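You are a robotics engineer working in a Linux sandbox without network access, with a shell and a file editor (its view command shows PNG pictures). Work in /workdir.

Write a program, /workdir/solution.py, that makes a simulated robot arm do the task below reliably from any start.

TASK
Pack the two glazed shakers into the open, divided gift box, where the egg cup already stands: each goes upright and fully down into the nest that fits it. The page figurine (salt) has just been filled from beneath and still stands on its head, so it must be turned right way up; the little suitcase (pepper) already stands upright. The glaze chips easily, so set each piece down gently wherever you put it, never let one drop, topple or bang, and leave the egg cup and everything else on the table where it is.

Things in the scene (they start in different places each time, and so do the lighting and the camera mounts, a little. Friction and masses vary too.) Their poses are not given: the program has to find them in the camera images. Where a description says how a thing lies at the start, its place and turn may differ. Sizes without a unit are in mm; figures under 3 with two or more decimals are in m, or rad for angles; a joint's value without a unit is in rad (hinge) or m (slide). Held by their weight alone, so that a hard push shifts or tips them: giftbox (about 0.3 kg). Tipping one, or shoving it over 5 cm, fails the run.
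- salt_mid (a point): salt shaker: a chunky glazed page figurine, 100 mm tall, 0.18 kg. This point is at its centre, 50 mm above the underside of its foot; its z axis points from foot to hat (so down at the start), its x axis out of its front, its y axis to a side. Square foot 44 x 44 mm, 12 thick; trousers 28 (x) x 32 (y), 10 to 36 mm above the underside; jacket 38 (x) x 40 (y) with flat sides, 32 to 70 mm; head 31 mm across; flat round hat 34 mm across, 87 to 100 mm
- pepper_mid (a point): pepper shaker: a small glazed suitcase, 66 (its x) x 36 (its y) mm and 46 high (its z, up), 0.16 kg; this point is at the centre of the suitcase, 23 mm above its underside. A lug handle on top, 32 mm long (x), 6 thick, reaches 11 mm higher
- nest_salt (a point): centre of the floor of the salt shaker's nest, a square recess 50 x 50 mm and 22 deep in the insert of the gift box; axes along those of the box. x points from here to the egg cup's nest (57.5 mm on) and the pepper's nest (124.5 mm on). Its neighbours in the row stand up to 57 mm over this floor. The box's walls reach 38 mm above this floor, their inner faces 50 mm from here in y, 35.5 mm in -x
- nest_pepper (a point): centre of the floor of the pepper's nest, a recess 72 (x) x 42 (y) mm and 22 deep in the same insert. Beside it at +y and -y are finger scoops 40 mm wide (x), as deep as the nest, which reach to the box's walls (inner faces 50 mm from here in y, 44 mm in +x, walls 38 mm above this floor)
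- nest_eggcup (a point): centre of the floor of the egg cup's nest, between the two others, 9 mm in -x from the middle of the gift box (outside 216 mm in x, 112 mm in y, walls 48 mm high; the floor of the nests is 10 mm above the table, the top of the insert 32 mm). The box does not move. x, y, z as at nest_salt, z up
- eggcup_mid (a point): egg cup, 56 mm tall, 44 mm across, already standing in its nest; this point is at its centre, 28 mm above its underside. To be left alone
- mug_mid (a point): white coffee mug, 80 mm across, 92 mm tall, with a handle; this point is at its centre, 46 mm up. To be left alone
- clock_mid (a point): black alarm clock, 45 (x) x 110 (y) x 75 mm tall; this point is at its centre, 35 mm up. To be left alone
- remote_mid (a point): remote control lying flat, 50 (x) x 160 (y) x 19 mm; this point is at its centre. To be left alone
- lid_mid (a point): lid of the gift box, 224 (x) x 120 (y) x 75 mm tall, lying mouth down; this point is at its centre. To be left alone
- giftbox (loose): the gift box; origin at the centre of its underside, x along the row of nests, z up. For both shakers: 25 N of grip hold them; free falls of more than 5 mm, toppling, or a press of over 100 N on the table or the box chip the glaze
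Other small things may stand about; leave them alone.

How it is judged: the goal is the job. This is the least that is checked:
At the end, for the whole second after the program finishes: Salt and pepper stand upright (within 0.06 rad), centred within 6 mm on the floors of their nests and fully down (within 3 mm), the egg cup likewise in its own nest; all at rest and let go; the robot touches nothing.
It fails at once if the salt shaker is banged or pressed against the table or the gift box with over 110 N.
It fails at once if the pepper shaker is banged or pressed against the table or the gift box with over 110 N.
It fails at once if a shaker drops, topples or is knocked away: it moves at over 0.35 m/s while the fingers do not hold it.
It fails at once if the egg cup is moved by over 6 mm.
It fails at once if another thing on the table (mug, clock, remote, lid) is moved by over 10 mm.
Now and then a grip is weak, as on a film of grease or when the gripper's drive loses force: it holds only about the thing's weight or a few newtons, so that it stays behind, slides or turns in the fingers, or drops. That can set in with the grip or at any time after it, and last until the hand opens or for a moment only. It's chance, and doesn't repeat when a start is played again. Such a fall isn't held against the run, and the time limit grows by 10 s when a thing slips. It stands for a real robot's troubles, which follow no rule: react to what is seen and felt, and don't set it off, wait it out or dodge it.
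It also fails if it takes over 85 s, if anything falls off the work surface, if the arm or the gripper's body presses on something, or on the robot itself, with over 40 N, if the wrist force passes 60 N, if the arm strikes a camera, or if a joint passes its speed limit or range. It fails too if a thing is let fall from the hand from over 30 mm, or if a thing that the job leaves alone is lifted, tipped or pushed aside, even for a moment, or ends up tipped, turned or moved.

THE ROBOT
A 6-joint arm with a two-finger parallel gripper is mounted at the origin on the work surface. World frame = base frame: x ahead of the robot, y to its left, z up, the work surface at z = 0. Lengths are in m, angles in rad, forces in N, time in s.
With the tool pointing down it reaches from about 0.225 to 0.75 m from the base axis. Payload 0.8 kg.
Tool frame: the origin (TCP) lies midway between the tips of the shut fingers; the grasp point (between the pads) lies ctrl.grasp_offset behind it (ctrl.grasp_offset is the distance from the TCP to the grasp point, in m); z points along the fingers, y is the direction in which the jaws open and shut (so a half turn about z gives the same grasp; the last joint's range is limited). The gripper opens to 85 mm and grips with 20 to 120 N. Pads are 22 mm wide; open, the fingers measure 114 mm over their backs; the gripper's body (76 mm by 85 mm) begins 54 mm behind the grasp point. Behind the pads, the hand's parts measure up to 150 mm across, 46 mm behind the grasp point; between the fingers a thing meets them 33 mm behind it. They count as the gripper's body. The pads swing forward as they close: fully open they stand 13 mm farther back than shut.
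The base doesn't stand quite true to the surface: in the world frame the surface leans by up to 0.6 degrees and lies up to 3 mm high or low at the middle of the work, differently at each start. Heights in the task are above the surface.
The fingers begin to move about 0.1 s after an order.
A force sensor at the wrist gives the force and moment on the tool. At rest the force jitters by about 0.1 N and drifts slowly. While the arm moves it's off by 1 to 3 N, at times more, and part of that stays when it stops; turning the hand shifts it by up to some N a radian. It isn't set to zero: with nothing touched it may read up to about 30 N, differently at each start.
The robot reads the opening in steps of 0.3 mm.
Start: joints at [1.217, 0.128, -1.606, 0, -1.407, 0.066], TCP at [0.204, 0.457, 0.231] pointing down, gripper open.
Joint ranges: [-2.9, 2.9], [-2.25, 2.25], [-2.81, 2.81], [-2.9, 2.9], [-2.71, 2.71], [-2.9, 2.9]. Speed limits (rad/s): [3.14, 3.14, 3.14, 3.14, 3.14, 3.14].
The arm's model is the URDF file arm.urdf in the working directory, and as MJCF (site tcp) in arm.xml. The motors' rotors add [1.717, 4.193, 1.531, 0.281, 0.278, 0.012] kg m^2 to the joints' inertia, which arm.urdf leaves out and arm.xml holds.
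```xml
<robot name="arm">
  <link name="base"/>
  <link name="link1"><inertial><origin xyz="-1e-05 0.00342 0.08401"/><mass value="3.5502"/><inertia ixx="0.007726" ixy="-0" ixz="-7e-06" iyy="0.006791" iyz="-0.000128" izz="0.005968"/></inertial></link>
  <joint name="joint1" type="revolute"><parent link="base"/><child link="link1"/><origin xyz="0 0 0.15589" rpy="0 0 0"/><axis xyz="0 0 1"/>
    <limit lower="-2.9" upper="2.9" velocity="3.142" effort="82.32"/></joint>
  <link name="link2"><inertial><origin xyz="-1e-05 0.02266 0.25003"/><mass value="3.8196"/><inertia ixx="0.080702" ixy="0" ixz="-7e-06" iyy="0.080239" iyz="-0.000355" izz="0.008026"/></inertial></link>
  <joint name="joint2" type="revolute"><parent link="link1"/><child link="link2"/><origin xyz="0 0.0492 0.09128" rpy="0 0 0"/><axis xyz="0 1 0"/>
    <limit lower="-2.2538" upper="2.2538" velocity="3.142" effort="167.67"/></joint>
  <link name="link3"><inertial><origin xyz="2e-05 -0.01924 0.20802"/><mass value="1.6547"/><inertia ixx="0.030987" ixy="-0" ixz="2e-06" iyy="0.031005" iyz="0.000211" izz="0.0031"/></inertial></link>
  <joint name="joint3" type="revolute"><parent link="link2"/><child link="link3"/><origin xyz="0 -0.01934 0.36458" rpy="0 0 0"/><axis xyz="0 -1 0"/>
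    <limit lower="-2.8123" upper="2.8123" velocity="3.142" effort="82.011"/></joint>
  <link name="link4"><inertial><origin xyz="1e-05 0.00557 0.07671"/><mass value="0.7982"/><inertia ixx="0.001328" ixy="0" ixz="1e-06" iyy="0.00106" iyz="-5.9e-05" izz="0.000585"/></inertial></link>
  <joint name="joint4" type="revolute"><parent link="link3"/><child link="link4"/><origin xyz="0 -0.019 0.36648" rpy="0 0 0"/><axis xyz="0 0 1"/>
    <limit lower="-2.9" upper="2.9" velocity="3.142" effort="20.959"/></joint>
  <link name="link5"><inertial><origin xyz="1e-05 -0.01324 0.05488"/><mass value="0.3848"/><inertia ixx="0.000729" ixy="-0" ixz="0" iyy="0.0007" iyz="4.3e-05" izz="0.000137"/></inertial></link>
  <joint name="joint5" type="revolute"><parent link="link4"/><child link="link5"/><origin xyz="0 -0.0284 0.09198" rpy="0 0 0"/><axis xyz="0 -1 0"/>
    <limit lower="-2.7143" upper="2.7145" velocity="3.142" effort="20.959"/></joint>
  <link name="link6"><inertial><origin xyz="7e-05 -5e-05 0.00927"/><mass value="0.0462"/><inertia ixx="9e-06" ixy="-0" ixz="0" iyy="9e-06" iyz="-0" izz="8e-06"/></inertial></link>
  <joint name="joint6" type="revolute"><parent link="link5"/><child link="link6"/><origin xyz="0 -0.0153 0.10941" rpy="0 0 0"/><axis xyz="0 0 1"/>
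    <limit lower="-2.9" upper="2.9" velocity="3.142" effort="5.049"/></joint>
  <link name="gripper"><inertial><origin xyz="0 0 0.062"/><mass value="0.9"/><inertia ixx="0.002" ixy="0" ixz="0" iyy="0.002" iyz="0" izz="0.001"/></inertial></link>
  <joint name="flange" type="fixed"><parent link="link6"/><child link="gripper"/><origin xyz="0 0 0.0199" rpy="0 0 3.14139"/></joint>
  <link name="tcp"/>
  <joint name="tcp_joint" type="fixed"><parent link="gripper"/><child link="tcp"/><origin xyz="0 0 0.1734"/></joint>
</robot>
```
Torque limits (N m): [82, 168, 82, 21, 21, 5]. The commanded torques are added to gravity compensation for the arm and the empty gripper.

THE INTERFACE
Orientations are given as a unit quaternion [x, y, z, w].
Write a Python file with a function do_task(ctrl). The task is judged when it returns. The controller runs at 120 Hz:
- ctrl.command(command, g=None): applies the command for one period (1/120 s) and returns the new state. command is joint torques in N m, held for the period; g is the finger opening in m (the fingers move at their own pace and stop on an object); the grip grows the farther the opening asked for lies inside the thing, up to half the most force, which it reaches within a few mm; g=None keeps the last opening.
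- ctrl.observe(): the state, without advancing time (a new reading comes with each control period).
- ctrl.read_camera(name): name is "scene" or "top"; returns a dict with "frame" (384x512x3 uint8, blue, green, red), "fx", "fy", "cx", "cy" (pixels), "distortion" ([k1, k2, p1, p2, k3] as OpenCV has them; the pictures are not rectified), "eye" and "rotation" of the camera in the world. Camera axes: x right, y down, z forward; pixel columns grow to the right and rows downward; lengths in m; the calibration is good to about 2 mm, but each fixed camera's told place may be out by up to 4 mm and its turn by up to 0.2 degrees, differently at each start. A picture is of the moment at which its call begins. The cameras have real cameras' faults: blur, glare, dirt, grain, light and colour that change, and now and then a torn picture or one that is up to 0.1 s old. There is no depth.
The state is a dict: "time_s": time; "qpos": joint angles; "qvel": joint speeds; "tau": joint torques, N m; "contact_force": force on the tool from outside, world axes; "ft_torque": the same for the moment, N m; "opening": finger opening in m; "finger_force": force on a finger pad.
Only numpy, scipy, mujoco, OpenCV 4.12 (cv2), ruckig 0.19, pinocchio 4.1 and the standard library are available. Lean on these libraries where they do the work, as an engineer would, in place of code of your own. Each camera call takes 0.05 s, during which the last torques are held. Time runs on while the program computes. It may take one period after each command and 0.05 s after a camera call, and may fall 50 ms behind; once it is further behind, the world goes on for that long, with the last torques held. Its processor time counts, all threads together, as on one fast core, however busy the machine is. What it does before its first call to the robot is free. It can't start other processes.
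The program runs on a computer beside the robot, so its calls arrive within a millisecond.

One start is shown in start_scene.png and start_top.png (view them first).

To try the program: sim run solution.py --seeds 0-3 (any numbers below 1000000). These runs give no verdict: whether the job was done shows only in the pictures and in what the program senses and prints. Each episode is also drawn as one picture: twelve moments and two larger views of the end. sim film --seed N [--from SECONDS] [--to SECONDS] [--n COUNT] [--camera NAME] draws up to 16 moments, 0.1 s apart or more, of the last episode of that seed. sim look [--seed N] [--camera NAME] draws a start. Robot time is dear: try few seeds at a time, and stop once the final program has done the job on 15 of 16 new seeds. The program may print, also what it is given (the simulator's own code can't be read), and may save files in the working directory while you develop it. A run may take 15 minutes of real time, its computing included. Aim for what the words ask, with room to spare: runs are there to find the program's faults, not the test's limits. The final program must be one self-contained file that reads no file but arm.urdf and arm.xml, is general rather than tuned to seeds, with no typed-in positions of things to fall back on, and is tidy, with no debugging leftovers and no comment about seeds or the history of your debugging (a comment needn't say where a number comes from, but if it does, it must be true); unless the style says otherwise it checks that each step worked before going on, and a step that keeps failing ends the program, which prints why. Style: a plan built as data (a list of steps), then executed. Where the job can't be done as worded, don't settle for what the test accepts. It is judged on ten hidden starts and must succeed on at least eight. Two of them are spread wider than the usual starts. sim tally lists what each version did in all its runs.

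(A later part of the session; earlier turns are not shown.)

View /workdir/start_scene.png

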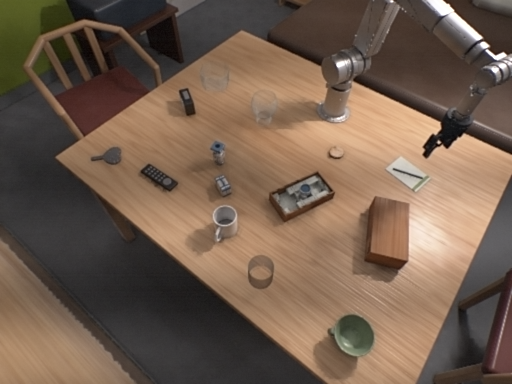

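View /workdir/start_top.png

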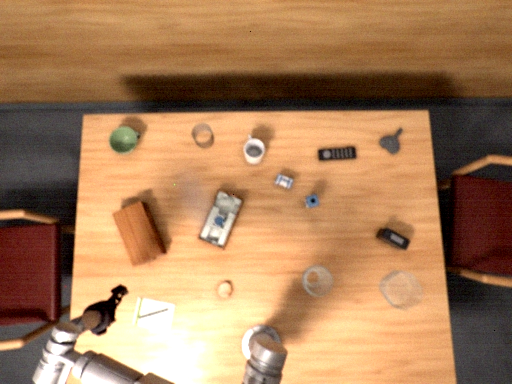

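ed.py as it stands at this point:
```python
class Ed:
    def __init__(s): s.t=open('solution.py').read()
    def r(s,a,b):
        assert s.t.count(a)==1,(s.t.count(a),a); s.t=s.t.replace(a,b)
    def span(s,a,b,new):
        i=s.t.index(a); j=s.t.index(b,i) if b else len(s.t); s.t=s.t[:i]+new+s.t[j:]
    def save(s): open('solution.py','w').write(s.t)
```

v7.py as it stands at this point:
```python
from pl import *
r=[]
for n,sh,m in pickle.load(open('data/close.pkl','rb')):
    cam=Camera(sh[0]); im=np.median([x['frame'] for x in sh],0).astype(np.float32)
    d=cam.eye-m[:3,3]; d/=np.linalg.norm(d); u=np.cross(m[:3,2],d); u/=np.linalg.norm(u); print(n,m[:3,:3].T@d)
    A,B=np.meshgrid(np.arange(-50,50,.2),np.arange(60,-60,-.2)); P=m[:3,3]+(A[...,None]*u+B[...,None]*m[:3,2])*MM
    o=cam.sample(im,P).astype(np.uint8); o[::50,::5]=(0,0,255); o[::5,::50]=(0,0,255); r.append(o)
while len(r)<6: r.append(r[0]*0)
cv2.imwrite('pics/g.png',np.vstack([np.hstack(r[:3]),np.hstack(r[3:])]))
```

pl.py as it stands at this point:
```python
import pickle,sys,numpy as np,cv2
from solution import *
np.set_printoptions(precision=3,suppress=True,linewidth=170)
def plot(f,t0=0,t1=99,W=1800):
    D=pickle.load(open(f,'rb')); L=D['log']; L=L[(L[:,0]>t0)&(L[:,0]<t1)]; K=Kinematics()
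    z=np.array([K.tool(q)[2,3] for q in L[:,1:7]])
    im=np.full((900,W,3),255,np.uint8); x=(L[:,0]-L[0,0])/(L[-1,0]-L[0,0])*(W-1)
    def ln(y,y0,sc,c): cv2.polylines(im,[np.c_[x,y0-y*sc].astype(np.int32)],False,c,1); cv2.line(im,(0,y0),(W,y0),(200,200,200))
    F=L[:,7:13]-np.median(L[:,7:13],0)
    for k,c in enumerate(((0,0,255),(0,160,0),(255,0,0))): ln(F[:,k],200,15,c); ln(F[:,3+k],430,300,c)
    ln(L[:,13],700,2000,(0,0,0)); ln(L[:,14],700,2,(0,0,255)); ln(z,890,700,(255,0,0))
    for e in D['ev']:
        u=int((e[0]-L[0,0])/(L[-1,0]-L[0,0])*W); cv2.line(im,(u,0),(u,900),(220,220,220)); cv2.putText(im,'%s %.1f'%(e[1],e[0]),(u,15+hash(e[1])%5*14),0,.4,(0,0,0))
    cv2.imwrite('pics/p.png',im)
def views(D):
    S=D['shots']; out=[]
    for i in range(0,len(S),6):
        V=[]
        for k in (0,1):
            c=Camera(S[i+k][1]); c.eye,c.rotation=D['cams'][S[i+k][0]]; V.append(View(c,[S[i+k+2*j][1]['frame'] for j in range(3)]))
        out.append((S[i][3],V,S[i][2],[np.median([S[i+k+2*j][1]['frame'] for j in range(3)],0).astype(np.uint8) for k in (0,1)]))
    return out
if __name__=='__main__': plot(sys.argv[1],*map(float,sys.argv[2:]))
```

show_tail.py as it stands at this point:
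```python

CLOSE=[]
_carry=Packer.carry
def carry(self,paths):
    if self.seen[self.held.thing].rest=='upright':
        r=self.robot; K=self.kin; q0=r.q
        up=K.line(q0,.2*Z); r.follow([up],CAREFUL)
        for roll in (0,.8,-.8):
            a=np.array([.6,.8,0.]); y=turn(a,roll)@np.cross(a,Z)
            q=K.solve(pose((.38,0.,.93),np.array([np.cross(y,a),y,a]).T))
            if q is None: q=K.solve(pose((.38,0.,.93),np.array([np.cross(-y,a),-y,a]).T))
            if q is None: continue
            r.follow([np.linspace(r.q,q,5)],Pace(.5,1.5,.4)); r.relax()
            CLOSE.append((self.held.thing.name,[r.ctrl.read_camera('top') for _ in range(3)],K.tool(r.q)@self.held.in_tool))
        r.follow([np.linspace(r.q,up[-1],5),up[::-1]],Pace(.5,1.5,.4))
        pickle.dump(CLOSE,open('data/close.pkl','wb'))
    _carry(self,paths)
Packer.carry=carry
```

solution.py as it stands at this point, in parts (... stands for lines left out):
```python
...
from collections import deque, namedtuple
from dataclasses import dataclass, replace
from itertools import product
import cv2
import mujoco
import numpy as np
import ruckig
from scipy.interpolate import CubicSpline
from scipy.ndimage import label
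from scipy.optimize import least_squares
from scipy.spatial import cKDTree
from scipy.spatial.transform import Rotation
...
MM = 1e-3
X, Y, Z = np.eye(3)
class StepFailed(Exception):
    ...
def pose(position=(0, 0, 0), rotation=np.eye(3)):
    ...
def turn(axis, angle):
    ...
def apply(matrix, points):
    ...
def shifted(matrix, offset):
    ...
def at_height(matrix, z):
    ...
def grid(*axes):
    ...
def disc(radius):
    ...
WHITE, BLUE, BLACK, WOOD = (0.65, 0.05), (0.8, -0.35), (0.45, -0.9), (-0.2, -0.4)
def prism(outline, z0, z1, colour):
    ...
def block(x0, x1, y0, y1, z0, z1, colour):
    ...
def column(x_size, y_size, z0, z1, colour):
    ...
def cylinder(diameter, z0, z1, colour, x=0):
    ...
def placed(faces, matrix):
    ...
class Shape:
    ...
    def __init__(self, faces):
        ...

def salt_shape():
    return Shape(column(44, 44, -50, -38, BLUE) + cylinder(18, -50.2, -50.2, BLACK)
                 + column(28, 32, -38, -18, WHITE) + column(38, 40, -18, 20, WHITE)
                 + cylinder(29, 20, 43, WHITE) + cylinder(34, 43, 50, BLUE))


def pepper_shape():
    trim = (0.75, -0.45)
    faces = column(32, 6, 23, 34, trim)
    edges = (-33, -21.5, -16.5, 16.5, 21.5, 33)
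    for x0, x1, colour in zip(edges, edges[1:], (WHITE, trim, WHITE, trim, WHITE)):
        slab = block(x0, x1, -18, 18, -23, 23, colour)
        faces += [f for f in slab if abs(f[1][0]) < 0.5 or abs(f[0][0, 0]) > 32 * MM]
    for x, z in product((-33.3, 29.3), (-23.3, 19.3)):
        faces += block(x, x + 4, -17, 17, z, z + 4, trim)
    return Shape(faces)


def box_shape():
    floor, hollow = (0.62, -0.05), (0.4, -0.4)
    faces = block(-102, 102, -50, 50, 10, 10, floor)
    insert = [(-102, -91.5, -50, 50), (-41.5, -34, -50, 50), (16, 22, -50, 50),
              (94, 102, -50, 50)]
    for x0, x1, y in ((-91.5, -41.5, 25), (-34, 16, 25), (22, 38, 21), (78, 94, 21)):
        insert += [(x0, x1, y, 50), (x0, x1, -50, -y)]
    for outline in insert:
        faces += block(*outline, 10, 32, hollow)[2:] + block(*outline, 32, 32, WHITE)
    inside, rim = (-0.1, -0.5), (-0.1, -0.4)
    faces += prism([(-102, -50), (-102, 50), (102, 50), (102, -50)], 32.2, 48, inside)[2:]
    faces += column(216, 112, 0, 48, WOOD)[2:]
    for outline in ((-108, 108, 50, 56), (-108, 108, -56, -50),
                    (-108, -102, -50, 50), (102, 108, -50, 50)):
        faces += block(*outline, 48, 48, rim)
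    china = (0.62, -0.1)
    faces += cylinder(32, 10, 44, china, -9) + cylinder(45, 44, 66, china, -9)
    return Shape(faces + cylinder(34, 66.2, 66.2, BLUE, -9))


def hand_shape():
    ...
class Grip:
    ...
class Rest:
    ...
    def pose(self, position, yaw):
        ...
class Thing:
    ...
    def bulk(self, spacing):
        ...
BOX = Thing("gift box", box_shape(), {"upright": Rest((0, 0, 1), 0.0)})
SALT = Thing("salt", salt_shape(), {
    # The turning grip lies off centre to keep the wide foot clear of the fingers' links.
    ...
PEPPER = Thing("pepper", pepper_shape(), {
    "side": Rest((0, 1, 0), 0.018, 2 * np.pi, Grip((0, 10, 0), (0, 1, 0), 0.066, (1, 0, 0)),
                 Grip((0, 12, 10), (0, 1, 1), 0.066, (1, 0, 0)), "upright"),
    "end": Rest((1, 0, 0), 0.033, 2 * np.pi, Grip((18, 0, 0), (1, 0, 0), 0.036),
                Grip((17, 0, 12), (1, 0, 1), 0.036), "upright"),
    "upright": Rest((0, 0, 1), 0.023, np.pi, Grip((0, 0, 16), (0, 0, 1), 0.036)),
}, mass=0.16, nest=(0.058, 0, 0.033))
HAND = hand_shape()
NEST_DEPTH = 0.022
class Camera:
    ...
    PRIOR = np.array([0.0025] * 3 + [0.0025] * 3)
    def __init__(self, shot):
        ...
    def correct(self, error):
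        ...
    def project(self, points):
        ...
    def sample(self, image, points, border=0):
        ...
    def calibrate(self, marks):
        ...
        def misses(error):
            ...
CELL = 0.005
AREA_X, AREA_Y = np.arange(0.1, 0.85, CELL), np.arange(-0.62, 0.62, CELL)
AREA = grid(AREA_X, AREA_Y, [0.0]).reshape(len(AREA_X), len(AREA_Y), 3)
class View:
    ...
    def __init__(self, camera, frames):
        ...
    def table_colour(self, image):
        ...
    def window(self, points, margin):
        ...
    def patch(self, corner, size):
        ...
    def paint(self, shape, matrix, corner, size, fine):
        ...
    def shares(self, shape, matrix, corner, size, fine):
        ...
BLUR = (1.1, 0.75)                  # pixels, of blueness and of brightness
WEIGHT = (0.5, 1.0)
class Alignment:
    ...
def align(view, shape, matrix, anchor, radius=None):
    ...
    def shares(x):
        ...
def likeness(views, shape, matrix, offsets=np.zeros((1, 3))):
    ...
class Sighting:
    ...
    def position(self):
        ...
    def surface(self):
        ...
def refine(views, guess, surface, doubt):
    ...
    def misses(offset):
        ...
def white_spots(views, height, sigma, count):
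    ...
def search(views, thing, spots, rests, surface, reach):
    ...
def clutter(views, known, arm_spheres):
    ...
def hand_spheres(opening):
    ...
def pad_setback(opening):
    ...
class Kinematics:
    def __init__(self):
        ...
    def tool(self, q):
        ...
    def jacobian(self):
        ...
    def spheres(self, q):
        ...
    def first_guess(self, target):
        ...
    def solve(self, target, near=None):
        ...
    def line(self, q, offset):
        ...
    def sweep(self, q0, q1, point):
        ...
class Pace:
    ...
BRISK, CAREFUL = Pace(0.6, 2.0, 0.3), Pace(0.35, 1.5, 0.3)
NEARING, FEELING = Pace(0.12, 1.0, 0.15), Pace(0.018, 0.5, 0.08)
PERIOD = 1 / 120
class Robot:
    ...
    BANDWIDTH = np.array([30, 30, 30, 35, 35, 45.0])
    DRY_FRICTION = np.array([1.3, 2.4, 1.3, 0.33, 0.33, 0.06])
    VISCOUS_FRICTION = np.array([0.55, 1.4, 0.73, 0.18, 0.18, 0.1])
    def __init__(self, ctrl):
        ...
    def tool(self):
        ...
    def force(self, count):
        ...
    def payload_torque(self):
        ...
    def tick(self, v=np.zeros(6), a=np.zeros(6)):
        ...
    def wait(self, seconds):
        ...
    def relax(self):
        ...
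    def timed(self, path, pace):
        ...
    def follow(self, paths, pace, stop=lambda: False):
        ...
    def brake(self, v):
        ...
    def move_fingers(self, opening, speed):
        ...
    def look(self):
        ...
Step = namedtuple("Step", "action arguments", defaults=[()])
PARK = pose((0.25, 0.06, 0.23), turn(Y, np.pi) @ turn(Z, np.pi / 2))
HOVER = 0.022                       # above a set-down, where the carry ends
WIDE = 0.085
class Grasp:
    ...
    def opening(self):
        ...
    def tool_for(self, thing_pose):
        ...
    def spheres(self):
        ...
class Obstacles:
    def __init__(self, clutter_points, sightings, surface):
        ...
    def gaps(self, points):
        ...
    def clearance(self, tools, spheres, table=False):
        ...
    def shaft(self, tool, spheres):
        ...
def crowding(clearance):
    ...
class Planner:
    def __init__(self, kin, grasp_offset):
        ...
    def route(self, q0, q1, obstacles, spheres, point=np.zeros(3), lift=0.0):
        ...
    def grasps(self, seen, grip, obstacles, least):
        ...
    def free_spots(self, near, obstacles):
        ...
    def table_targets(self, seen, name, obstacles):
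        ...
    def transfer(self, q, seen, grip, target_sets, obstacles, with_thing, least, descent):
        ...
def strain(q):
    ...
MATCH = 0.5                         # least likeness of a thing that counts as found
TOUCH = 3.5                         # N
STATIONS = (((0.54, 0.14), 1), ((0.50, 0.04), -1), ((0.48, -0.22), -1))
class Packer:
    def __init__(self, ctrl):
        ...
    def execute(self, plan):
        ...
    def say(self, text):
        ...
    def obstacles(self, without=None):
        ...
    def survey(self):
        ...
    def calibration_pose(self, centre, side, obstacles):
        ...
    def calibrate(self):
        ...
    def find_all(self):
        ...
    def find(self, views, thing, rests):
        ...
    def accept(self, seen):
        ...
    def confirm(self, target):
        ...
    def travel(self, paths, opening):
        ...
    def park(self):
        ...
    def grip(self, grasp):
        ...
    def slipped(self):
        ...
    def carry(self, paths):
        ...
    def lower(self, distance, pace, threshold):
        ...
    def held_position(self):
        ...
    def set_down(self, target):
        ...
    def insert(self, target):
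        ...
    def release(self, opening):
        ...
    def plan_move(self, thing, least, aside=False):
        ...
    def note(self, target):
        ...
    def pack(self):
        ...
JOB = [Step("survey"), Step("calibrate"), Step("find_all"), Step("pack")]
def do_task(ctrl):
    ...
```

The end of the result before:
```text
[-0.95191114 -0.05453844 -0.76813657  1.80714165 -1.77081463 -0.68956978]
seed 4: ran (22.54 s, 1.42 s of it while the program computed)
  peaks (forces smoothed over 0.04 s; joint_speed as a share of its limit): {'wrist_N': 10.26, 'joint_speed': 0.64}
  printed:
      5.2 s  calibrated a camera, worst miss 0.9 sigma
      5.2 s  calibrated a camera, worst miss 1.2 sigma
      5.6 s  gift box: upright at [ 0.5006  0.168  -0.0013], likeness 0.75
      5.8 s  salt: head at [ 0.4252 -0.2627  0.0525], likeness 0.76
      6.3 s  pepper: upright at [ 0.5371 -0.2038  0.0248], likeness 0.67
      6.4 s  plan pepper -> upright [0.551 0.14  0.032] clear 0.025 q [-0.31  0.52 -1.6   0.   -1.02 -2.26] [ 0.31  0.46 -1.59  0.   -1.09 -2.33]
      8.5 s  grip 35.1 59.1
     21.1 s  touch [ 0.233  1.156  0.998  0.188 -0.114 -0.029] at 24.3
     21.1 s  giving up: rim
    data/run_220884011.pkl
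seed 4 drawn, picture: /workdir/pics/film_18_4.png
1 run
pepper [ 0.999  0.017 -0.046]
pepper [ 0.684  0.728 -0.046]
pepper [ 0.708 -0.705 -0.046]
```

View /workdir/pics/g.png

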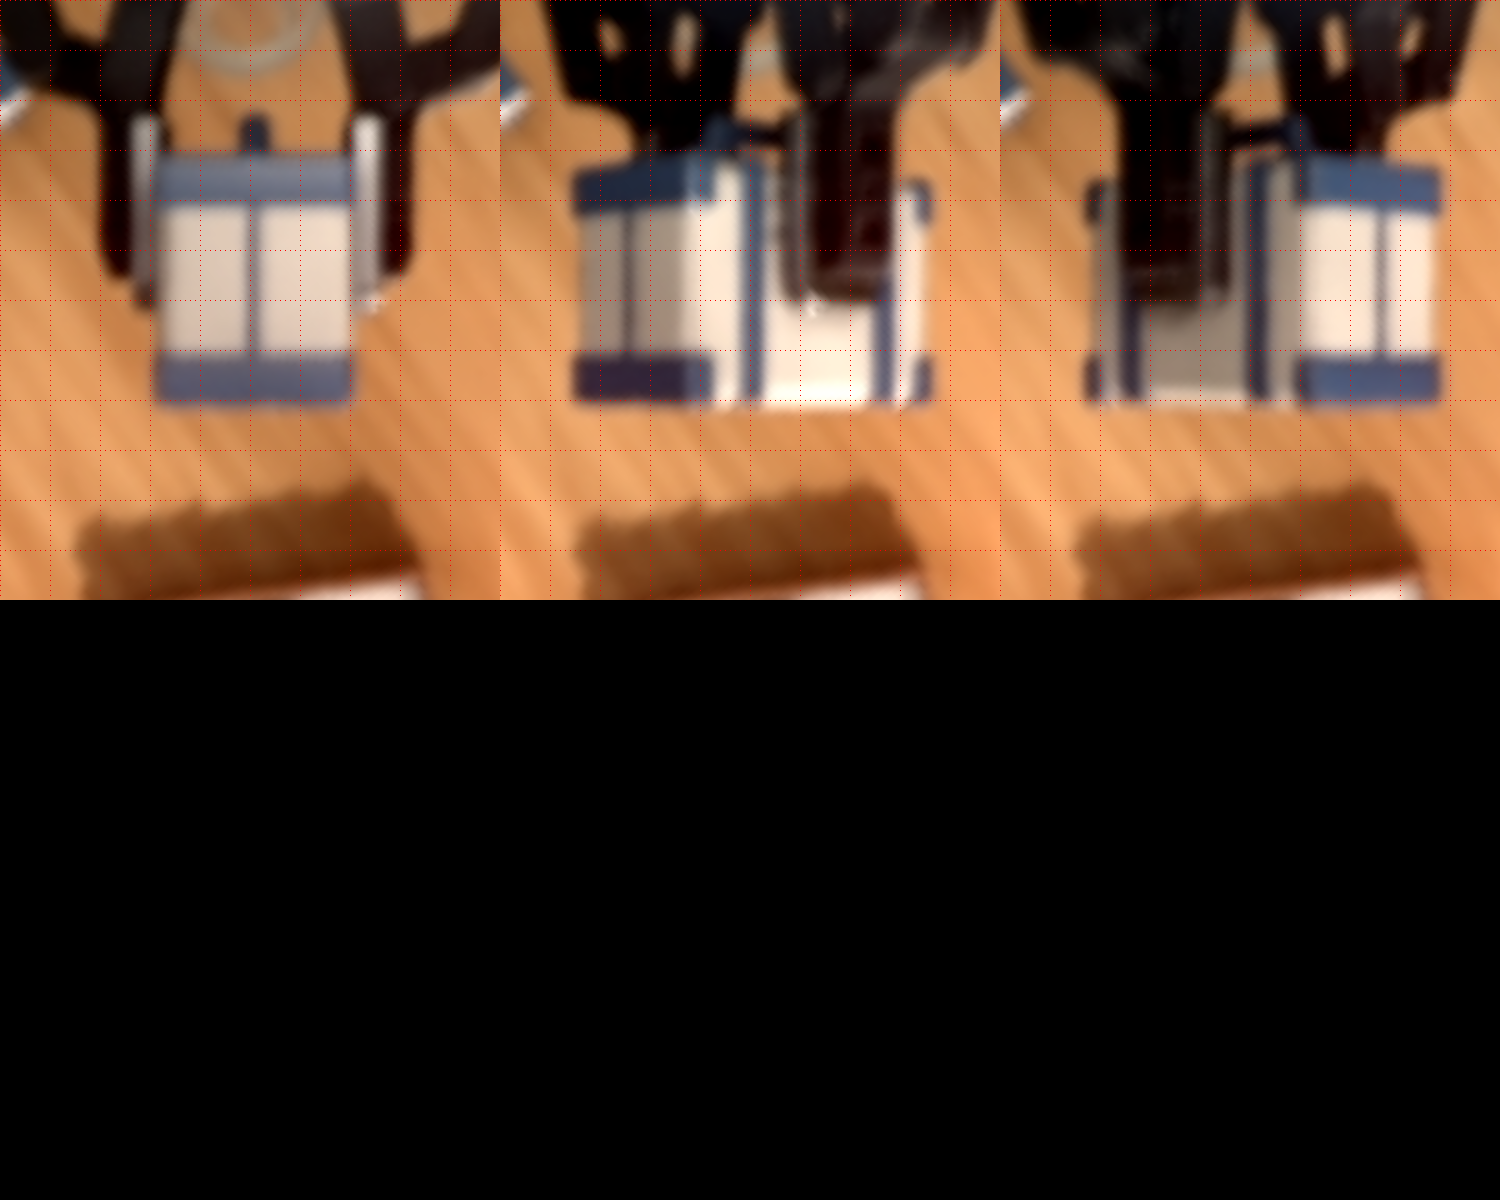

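```bash
cd /workdir; python - <<'E'
from ed import Ed
e=Ed()
e.span("def pepper_shape","def box_shape",'''def pepper_shape():
    trim = (0.75, -0.45)
    faces = column(32, 6, 23, 34, trim)
    xs, ys, zs = (-33, -27, -20.5, -15.5, 15.5, 20.5, 27, 33), (-18, -1, 1, 18), (-23, -14, 14, 23)
    for i, j, k in product(range(7), range(3), range(3)):
        strap, seam, guard = i in (2, 4), j == 1, i in (0, 6) and k != 1
        cell = block(*xs[i:i + 2], *ys[j:j + 2], *zs[k:k + 2], trim if strap or seam or guard else WHITE)
        faces += [f for f in cell if f[0][0] @ f[1] > abs(f[1]) @ (33, 18, 23) * MM - 1e-6]
    return Shape(faces)


''')
e.save()
E
sed -i "s/if self.seen\[self.held.thing\].rest=='upright':/if self.held.thing is SALT and self.seen[SALT].rest=='upright':/" show_tail.py
cat > probe_tail.py <<'E'

_ins=Packer.insert
def insert(self,target):
    _ins(self,target)
    r=self.robot; K=self.kin; r.follow([K.line(r.q,.005*Z)],NEARING); B=self.seen[BOX].pose[:3,:3]; out=[]; home=r.tool()[:3,3]
    for ax in (0,1):
        d=[]
        for s in (1,-1):
            r.wait(.15); f0=r.force(12); u=s*B[:,ax]
            r.follow([K.line(r.q,.008*u)],Pace(.006,.5,.08),lambda:(f0-r.force(2))[:3]@u>1.0)
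            df=r.force(2)-f0
            d.append((K.tool(r.state['qpos'])[:3,3]-home)@B[:,ax]*1e3)
            r.follow([K.line(r.q,home-r.tool()[:3,3])],NEARING)
        out+=[np.mean(d),d[0]-d[1]]
    w=B[:,:2]@[out[0],out[2]]
    self.say(f'PROBE {target.thing.name} nest-centre minus piece: box x {out[0]:.1f} (play {out[1]:.1f}) y {out[2]:.1f} (play {out[3]:.1f}) world {w[:2].round(1)} df {df.round(3)}')
    self.lower(.008,FEELING,TOUCH)
Packer.insert=insert
E
cat solution.py dev_tail.py probe_tail.py > dev.py; sim run dev.py --seeds 3-6 | tee -a all.txt | grep -v plan;  cat solution.py dev_tail.py show_tail.py > dev.py; sim run dev.py --seeds 2 | tee -a all.txt| tail -4; python v7.py
```

View /workdir/pics/g.png

```text
seed 3: ran (11.24 s, 1.5 s of it while the program computed)
  peaks (forces smoothed over 0.04 s; joint_speed as a share of its limit): {'wrist_N': 9.1, 'joint_speed': 0.64}
  printed:
      5.5 s  calibrated a camera, worst miss 1.3 sigma
      5.5 s  calibrated a camera, worst miss 0.8 sigma
      5.9 s  gift box: upright at [ 0.5809  0.1364 -0.0088], likeness 0.78
      6.2 s  salt: head at [ 0.6935 -0.1156  0.047 ], likeness 0.73
      6.6 s  pepper: upright at [ 0.5748 -0.4303  0.017 ], likeness 0.70
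      9.5 s  grip 35.7 10.1
      9.8 s  giving up: slipped
    data/run_220959192.pkl
seed 4: ran (12.62 s, 1.38 s of it while the program computed)
  peaks (forces smoothed over 0.04 s; joint_speed as a share of its limit): {'wrist_N': 10.43, 'joint_speed': 0.64}
  printed:
      5.1 s  calibrated a camera, worst miss 1.0 sigma
      5.1 s  calibrated a camera, worst miss 1.2 sigma
      5.6 s  gift box: upright at [ 0.5006  0.168  -0.0013], likeness 0.75
      5.9 s  salt: head at [ 0.4252 -0.2626  0.0526], likeness 0.76
      6.3 s  pepper: upright at [ 0.537  -0.2035  0.0258], likeness 0.68
      8.5 s  grip 35.1 58.9
     11.2 s  touch [ 0.42   0.897  0.936  0.163 -0.112 -0.03 ] at 25.3
     11.2 s  giving up: rim
    data/run_220949845.pkl
seed 5: ran (14.71 s, 1.38 s of it while the program computed)
  peaks (forces smoothed over 0.04 s; joint_speed as a share of its limit): {'wrist_N': 11.44, 'joint_speed': 0.59}
  printed:
      5.6 s  calibrated a camera, worst miss 2.1 sigma
      5.6 s  calibrated a camera, worst miss 0.9 sigma
      6.0 s  gift box: upright at [ 0.5635  0.2039 -0.0061], likeness 0.80
      6.3 s  salt: head at [ 0.663  -0.1363  0.0445], likeness 0.85
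      6.7 s  pepper: upright at [ 0.3789 -0.3228  0.0194], likeness 0.75
      9.0 s  grip 35.1 58.6
     13.3 s  touch [ 0.324  0.531  0.507  0.08  -0.086  0.026] at 7.5
     13.3 s  giving up: rim
    data/run_220955375.pkl
seed 6: ran (43.44 s, 1.56 s of it while the program computed)
  peaks (forces smoothed over 0.04 s; joint_speed as a share of its limit): {'wrist_N': 11.64, 'joint_speed': 0.62}
  printed:
      5.7 s  calibrated a camera, worst miss 0.8 sigma
      5.7 s  calibrated a camera, worst miss 2.5 sigma
      6.0 s  gift box: upright at [ 4.847e-01  2.475e-01 -1.000e-04], likeness 0.77
      6.3 s  salt: head at [ 0.5456 -0.0307  0.0515], likeness 0.84
      6.7 s  pepper: upright at [ 0.4262 -0.3442  0.0245], likeness 0.69
      8.8 s  grip 35.7 22.2
     13.7 s  touch [-0.007 -0.042  0.04   0.003  0.004 -0.004] at 1.4
     17.9 s  PROBE pepper nest-centre minus piece: box x -0.5 (play 6.6) y 1.5 (play 7.2) world [-0.3  1.6] df [ 0.244  0.578  0.154  0.146  0.026 -0.031]
     20.6 s  in nest 0.33 [-2.3  0.5 -8.6]
     23.0 s  grip 37.0 59.6
     25.7 s  touch [-0.052 -0.252  1.501 -0.175  0.109  0.011] at 4.6
     28.1 s  moved [-0.8  3.5  3.6]
     28.1 s  salt: side at [ 0.5492 -0.0315  0.0238], likeness 0.71
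     30.5 s  grip 37.0 60.2
     33.5 s  touch [ 0.248  0.293  1.251 -0.091  0.055  0.009] at -1.6
     36.0 s  moved [ 0.1  0.3 -0.1]
     36.0 s  salt: upright at [ 0.5501 -0.0347  0.0544], likeness 0.72
     38.5 s  grip 38.6 59.1
     42.0 s  touch [-0.301 -0.177  0.066  0.003  0.002 -0.003] at 6.5
     42.0 s  giving up: rim
    data/run_220993573.pkl
seed 3 drawn, picture: /workdir/pics/film_22_3.png
seed 4 drawn, picture: /workdir/pics/film_22_4.png
seed 5 drawn, picture: /workdir/pics/film_22_5.png
seed 6 drawn, picture: /workdir/pics/film_22_6.png
4 run
      8.8 s  giving up: slipped
    data/run_221025184.pkl
seed 2 drawn, picture: /workdir/pics/film_23_2.png
1 run
pepper [ 0.999  0.017 -0.046]
pepper [ 0.684  0.728 -0.046]
pepper [ 0.708 -0.705 -0.046]
```

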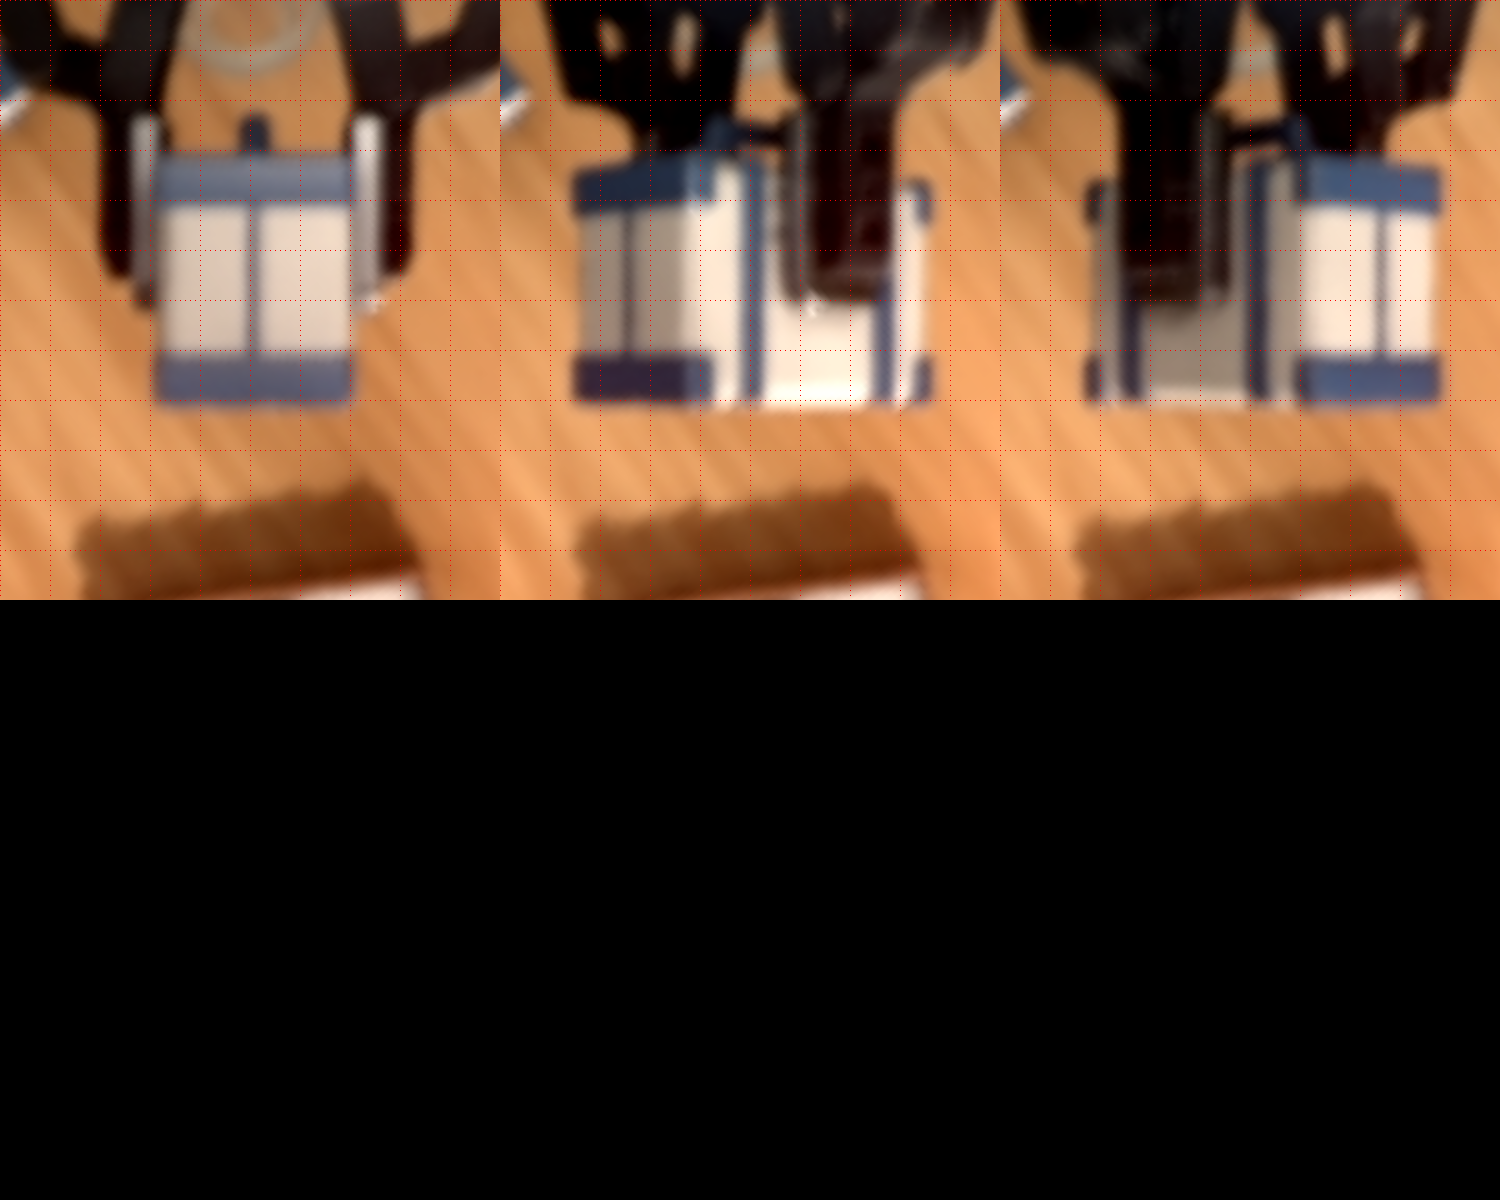

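```bash
cd /workdir; cat > sl.py <<'E'
from pl import *
K=Kinematics()
for f,t0,t1,st in (('220959192',9.1,9.9,5),('221025184',8.0,8.9,5),('220703077',9.2,9.9,5),('220993573',8.4,10.,8)):
    L=pickle.load(open(f'data/run_{f}.pkl','rb'))['log']; L=L[(L[:,0]>t0)&(L[:,0]<t1)][::st]; print(f)
    for l in L: print('%.2f z %.1f fz %.1f open %.1f ff %.1f'%(l[0],K.tool(l[1:7])[2,3]*1e3,l[9]-L[0,9],l[13]*1e3,l[14]),end=' | ')
    print()
for f in sorted(__import__('glob').glob('data/run_*')):
    D=pickle.load(open(f,'rb')); L=D['log']; ev=D['ev']
    print(f,[ '%.0f-%.0f'%(L[(L[:,0]>a[0])&(L[:,0]<b)][:,14].min(),L[(L[:,0]>a[0])&(L[:,0]<b)][:,14].max()) for a,b in zip(ev,[e[0] for e in ev[2:]]+[99,99]) if a[1]=='carry'])
E
python sl.py
cat > v8.py <<'E'
from pl import *
rows=[]
for f in ('220949845','220955375','220993573','220707558'):
    D=pickle.load(open(f'data/run_{f}.pkl','rb')); t,V,q,im=views(D)[0]; m=[e for e in D['ev'] if e[1]=='pack'][0][3]['gift box'][1]; r=[]
    for v,I in zip(V,im):
        c=np.round(v.camera.project(m[:3,3]+.03*Z)).astype(int)-40; size=np.array([80,80]); z=6
        o=cv2.resize(I[c[1]:c[1]+80,c[0]:c[0]+80],None,fx=z,fy=z,interpolation=cv2.INTER_CUBIC)
        lab=v.paint(BOX.shape,m,c,size,z); ed=(lab!=np.roll(lab,1,0))|(lab!=np.roll(lab,1,1)); o2=o.copy(); o2[ed]=(0,255,0); r+=[o,o2]
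    rows.append(np.hstack(r))
cv2.imwrite('pics/g.png',np.vstack(rows))
E
python v8.py
```

View /workdir/pics/g.png

```text
220959192
9.11 z 13.4 fz 0.0 open 41.5 ff 0.0 | 9.15 z 13.3 fz 0.1 open 39.6 ff 0.0 | 9.19 z 13.3 fz 0.0 open 37.7 ff 0.0 | 9.23 z 13.4 fz 3.5 open 35.7 ff 19.8 | 9.28 z 13.5 fz 9.2 open 35.1 ff 59.6 | 9.32 z 13.5 fz 9.0 open 35.1 ff 59.6 | 9.36 z 13.5 fz 9.2 open 35.1 ff 59.6 | 9.40 z 13.5 fz 9.2 open 35.1 ff 59.6 | 9.44 z 13.4 fz 4.5 open 35.1 ff 60.4 | 9.48 z 13.3 fz 2.2 open 35.4 ff 30.7 | 9.53 z 13.2 fz 1.0 open 35.7 ff 10.1 | 9.57 z 13.2 fz 0.4 open 35.7 ff 7.8 | 9.61 z 13.8 fz -1.4 open 35.7 ff 7.3 | 9.65 z 16.4 fz -1.8 open 35.7 ff 6.7 | 9.69 z 21.2 fz -0.9 open 35.7 ff 5.7 | 9.73 z 28.0 fz -1.1 open 35.7 ff 4.6 | 9.78 z 36.8 fz -0.5 open 35.7 ff 2.9 | 9.82 z 47.4 fz 5.0 open 32.2 ff 0.0 | 9.86 z 48.3 fz 0.4 open 28.3 ff 0.0 | 
221025184
8.01 z 16.8 fz 0.0 open 45.4 ff 0.0 | 8.05 z 16.8 fz -0.1 open 43.1 ff 0.0 | 8.09 z 16.8 fz 0.1 open 41.2 ff 0.0 | 8.13 z 16.7 fz -0.0 open 39.3 ff 0.0 | 8.18 z 16.7 fz -0.1 open 37.0 ff 0.0 | 8.22 z 16.8 fz 5.9 open 35.4 ff 32.8 | 8.26 z 16.9 fz 9.6 open 35.1 ff 59.2 | 8.30 z 16.9 fz 10.1 open 35.1 ff 59.2 | 8.34 z 16.9 fz 9.9 open 35.1 ff 59.2 | 8.38 z 16.9 fz 7.3 open 35.1 ff 59.4 | 8.43 z 16.9 fz 6.2 open 35.1 ff 59.4 | 8.47 z 16.7 fz 2.0 open 35.7 ff 25.4 | 8.51 z 16.6 fz 0.5 open 35.7 ff 9.0 | 8.55 z 16.6 fz -1.0 open 35.7 ff 7.8 | 8.59 z 17.6 fz -2.9 open 35.7 ff 7.4 | 8.63 z 20.6 fz -2.5 open 35.7 ff 6.7 | 8.68 z 25.8 fz -1.3 open 35.7 ff 5.7 | 8.72 z 33.0 fz -2.9 open 35.7 ff 4.3 | 8.76 z 42.2 fz -2.2 open 35.7 ff 2.9 | 8.80 z 50.9 fz 12.8 open 29.6 ff 0.0 | 8.84 z 48.4 fz -4.3 open 28.0 ff 0.0 | 8.88 z 48.3 fz -0.4 open 28.0 ff 0.0 | 
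220703077
9.21 z 18.0 fz 0.0 open 35.1 ff 59.0 | 9.25 z 18.0 fz 0.1 open 35.1 ff 59.0 | 9.29 z 18.0 fz -1.3 open 35.1 ff 59.0 | 9.33 z 18.2 fz -13.5 open 35.1 ff 58.6 | 9.38 z 19.9 fz -13.7 open 35.4 ff 46.1 | 9.42 z 24.1 fz -12.7 open 35.7 ff 21.2 | 9.46 z 30.5 fz -12.5 open 35.7 ff 17.7 | 9.50 z 39.0 fz -12.8 open 35.7 ff 17.0 | 9.54 z 49.4 fz -15.3 open 34.8 ff 67.2 | 9.58 z 61.8 fz -13.2 open 34.8 ff 67.2 | 9.62 z 75.8 fz -11.5 open 34.8 ff 67.2 | 9.67 z 90.4 fz -10.6 open 34.8 ff 67.2 | 9.71 z 104.8 fz -12.3 open 34.8 ff 67.2 | 9.75 z 118.1 fz -11.0 open 34.8 ff 67.2 | 9.79 z 129.7 fz -10.6 open 34.8 ff 67.2 | 9.83 z 139.2 fz -10.5 open 34.8 ff 67.2 | 9.88 z 146.7 fz -10.7 open 34.8 ff 67.2 | 
220993573
8.41 z 20.9 fz 0.0 open 41.5 ff 0.0 | 8.47 z 20.9 fz 0.2 open 38.3 ff 0.0 | 8.54 z 21.1 fz 10.4 open 35.4 ff 34.1 | 8.61 z 21.1 fz 11.1 open 35.1 ff 58.7 | 8.68 z 21.1 fz 11.3 open 35.1 ff 58.7 | 8.74 z 21.1 fz 5.9 open 35.1 ff 59.8 | 8.81 z 20.9 fz 2.7 open 35.7 ff 23.4 | 8.88 z 20.8 fz -0.5 open 35.7 ff 19.9 | 8.94 z 23.1 fz -3.6 open 35.7 ff 19.7 | 9.01 z 31.0 fz -1.4 open 35.7 ff 19.6 | 9.07 z 44.2 fz -2.5 open 35.7 ff 19.5 | 9.14 z 62.3 fz -1.3 open 35.7 ff 19.5 | 9.21 z 83.5 fz -0.2 open 35.7 ff 19.5 | 9.28 z 104.0 fz -0.8 open 35.7 ff 19.5 | 9.34 z 120.8 fz -1.4 open 35.7 ff 19.5 | 9.41 z 132.4 fz -0.4 open 35.7 ff 19.5 | 9.47 z 138.8 fz -0.6 open 35.7 ff 19.5 | 9.54 z 140.6 fz -0.9 open 35.7 ff 19.5 | 9.61 z 140.7 fz -0.7 open 35.7 ff 19.5 | 9.68 z 140.7 fz -1.8 open 35.7 ff 19.5 | 9.74 z 140.8 fz 0.0 open 35.7 ff 19.5 | 9.81 z 140.7 fz 0.0 open 35.7 ff 19.5 | 9.88 z 140.8 fz -2.4 open 35.7 ff 19.5 | 9.94 z 140.8 fz -1.4 open 35.7 ff 19.5 | 
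data/run_220703077.pkl ['16-69', '60-61', '60-61', '54-57']
data/run_220707558.pkl ['59-61', '60-61', '59-61', '58-60']
data/run_220825287.pkl ['59-61', '60-61', '60-61', '71-72']
data/run_220884011.pkl ['59-61']
data/run_220949845.pkl ['59-60']
data/run_220955375.pkl ['59-61']
data/run_220959192.pkl ['0-9']
data/run_220993573.pkl ['19-21', '59-61', '60-61', '59-62']
data/run_221025184.pkl ['0-9']
```

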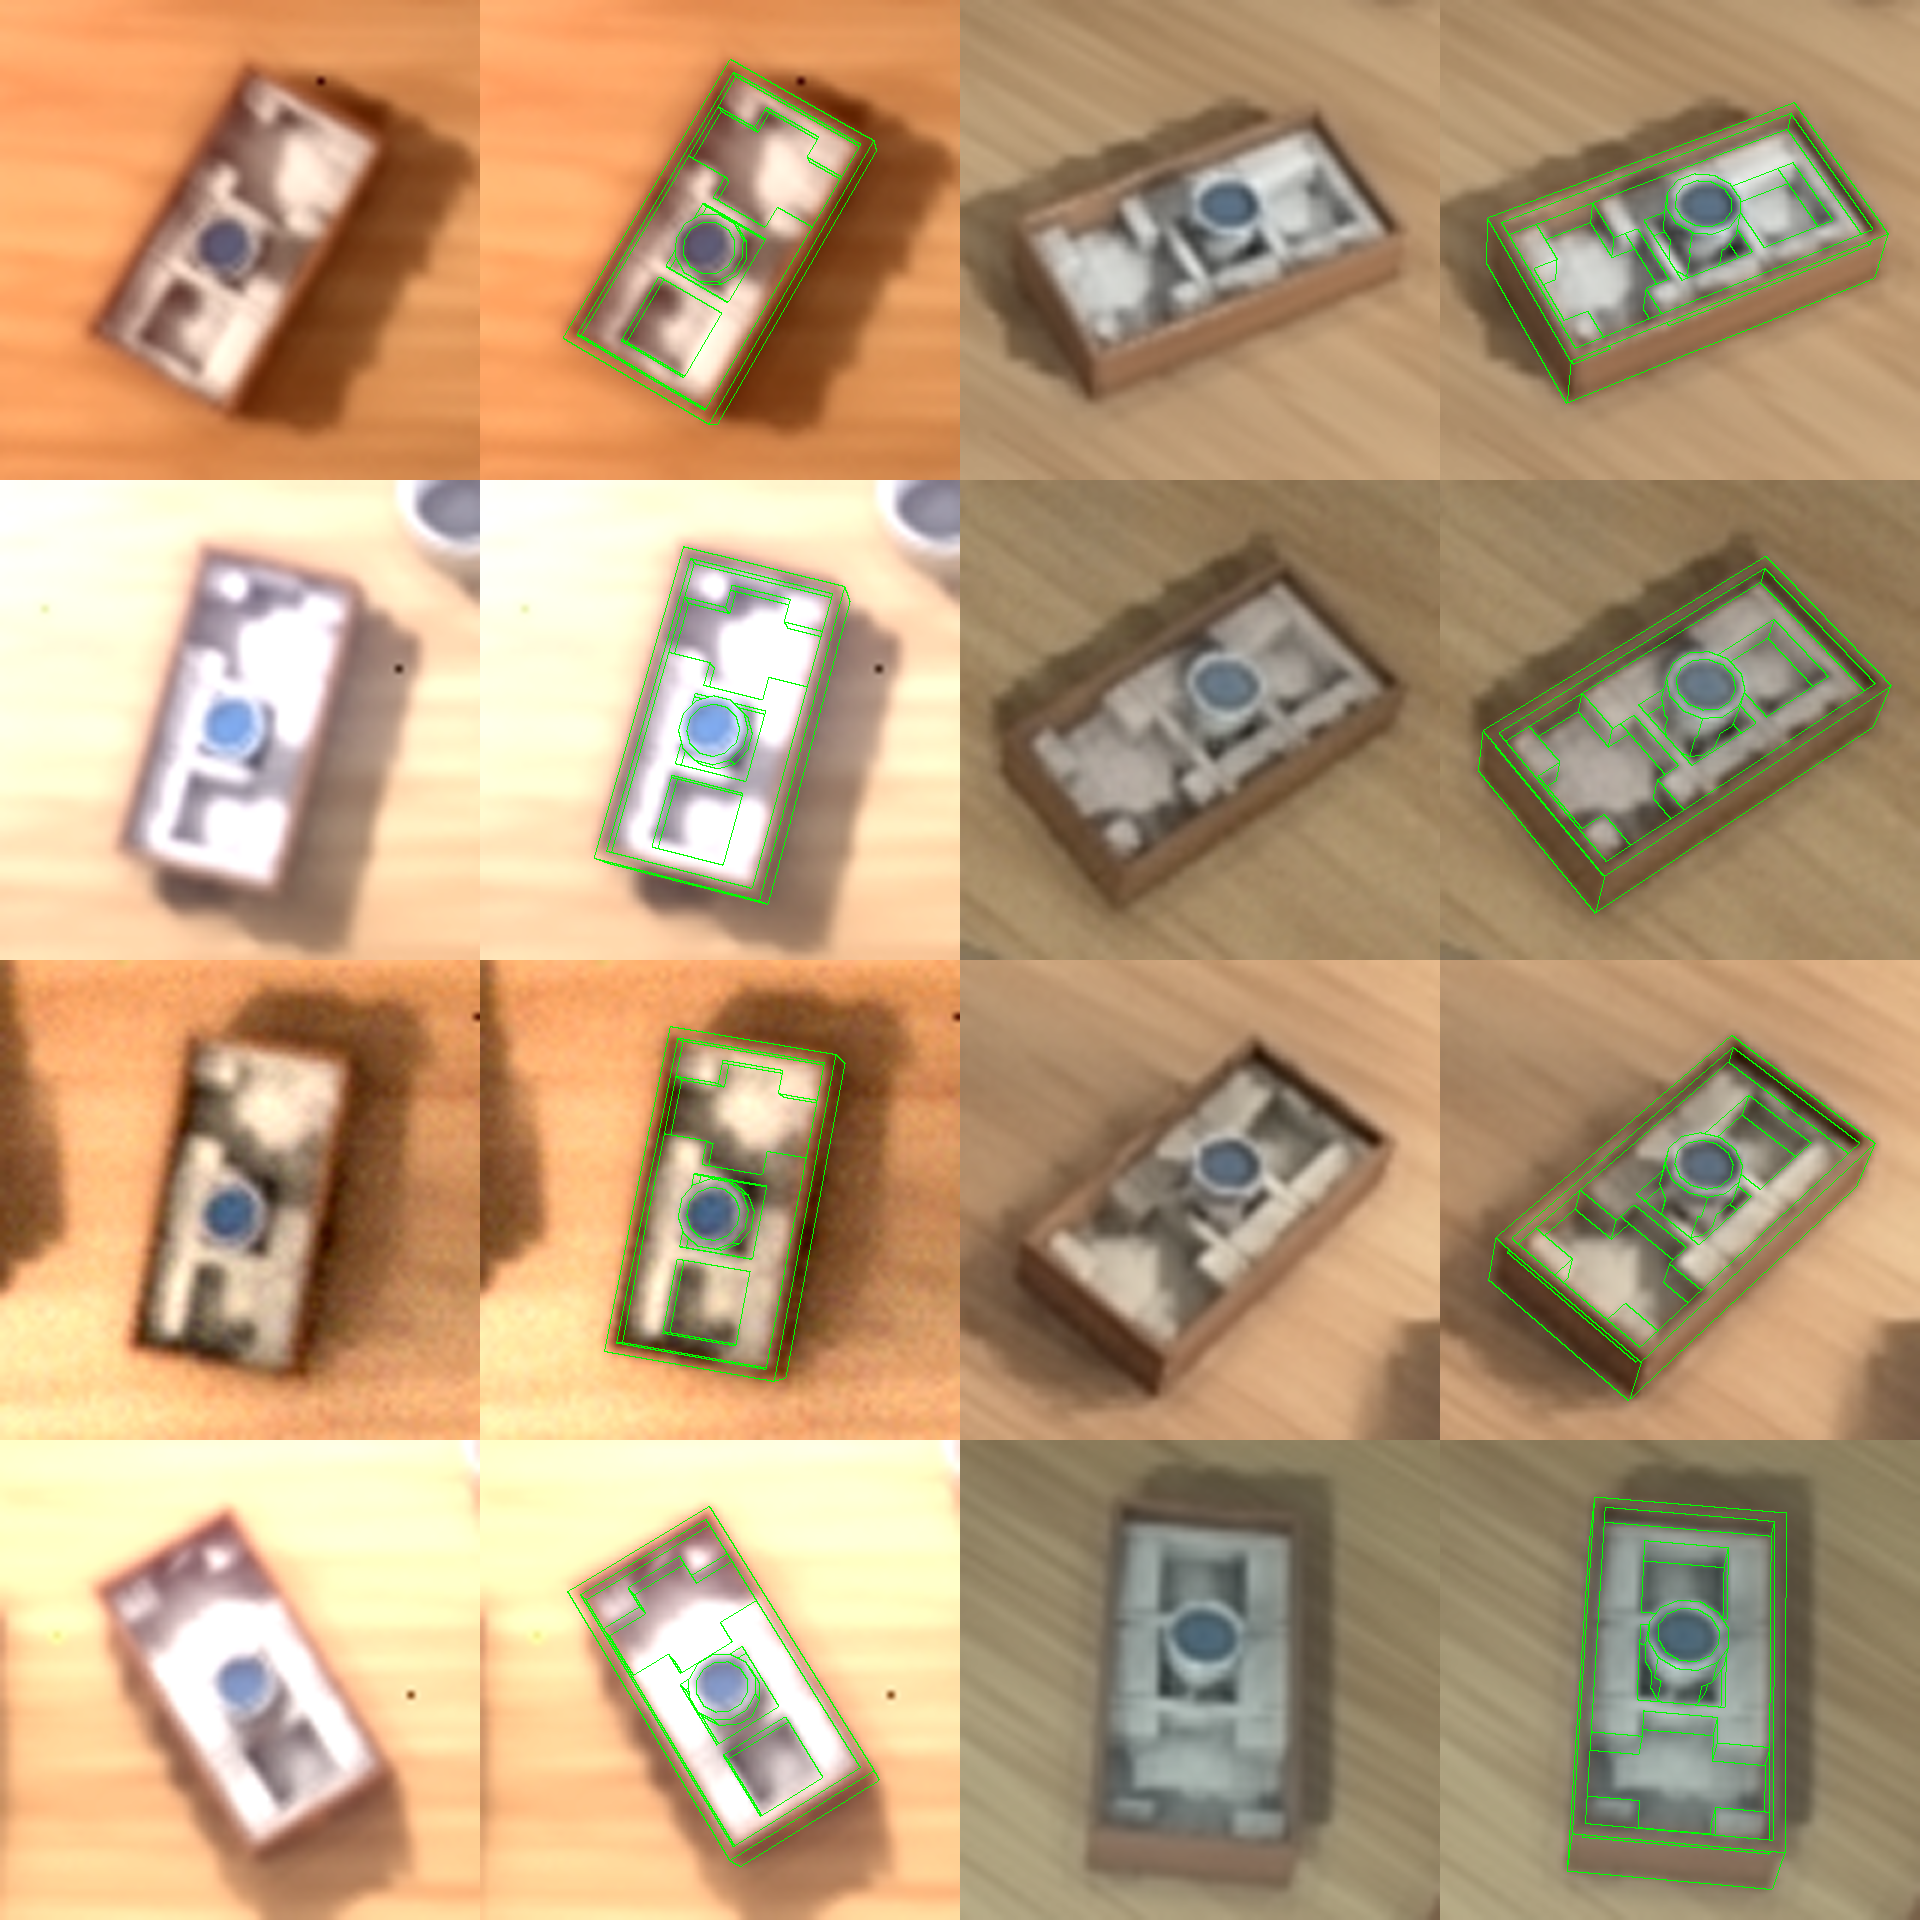

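```bash
cd /workdir; cat > v9.py <<'E'
from pl import *
import glob
K=Kinematics()
for f in sorted(glob.glob('data/run_*')):
    D=pickle.load(open(f,'rb')); t,V,q,im=views(D)[0]; m=[e for e in D['ev'] if e[1]=='pack'][0][3]['gift box'][1]
    a=apply(m,np.array([-.009,0,.066])); W=[align(v,BOX.shape,m,a) for v in V]
    out=[]
    for rad in (6,7):
        C=[align(v,BOX.shape,m,a,rad) for v in V]
        r=least_squares(lambda x:np.concatenate([v.camera.project(a+x)-c.pixel for v,c in zip(V,C)]),np.zeros(3),x_scale=1e-3)
        out+=[C[0].pixel-W[0].pixel,C[1].pixel-W[1].pixel,(r.x*1e3).round(1),'z %.1f res %.2f |'%((m[2,3]+r.x[2])*1e3,np.linalg.norm(r.fun))]
    print(f[-10:-4],m[:2,3].round(2),*out)
    L=D['log']
    for e,n in zip(D['ev'],D['ev'][1:]):
        if e[1]=='grip' and n[4]:
            A=L[(L[:,0]>e[0]+.1)&(L[:,0]<e[0]+.25)].mean(0); B=L[(L[:,0]>n[0]-.2)&(L[:,0]<n[0]-.1)].mean(0); T=K.tool(B[1:7]); d=(B-A)[7:13]
            rest,P=e[3][n[4][0]]; th=SALT if n[4][0]=='salt' else PEPPER; c=P[:3,3]-th.rests[rest].height*Z
            if abs(T[2,2])<.9:
                u=np.cross(T[:3,2],d[:3]); rhs=d[3:]-np.cross(c-T[:3,3],d[:3]); print('        s',round(u@rhs/(u@u),3),rest,d[:3])
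E
python v9.py
```

```text
703077 [0.65 0.09] [-1.312  0.793] [ 0.767 -0.237] [-2.2  3.3  1.5] z -0.1 res 0.35 | [-1.504  0.524] [ 0.853 -0.377] [-1.6  3.9  3.8] z 2.3 res 0.38 |
        s 0.2 head [-1.385  0.267  3.818]
        s 0.195 side [-1.202 -0.776  4.707]
707558 [0.62 0.22] [ 0.124 -0.553] [-0.723  0.196] [ 2.4 -1.1  0.5] z -3.9 res 0.06 | [ 0.291 -0.214] [-0.828  0.091] [ 1.3 -1.8 -0.9] z -5.3 res 0.03 |
        s 0.184 head [-1.798  0.048  5.581]
        s 0.209 side [ 0.233 -2.135  5.986]
825287 [0.48 0.17] [-1.527 -0.19 ] [0.683 0.003] [0.7 4.2 3.8] z -0.7 res 0.12 | [-1.328 -0.08 ] [ 0.975 -0.101] [-0.   4.1  3.7] z -0.8 res 0.41 |
        s 0.195 head [ 0.51  -1.701  7.313]
        s 0.188 side [-0.863 -1.107  4.252]
Traceback (most recent call last):
  File "/workdir/v9.py", line 5, in <module>
    D=pickle.load(open(f,'rb')); t,V,q,im=views(D)[0]; m=[e for e in D['ev'] if e[1]=='pack'][0][3]['gift box'][1]
                                          ~~~~~^^^
  File "/workdir/pl.py", line 20, in views
    c=Camera(S[i+k][1]); c.eye,c.rotation=D['cams'][S[i+k][0]]; V.append(View(c,[S[i+k+2*j][1]['frame'] for j in range(3)]))
                                                                                 ~^^^^^^^^^
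IndexError: list index out of range
```

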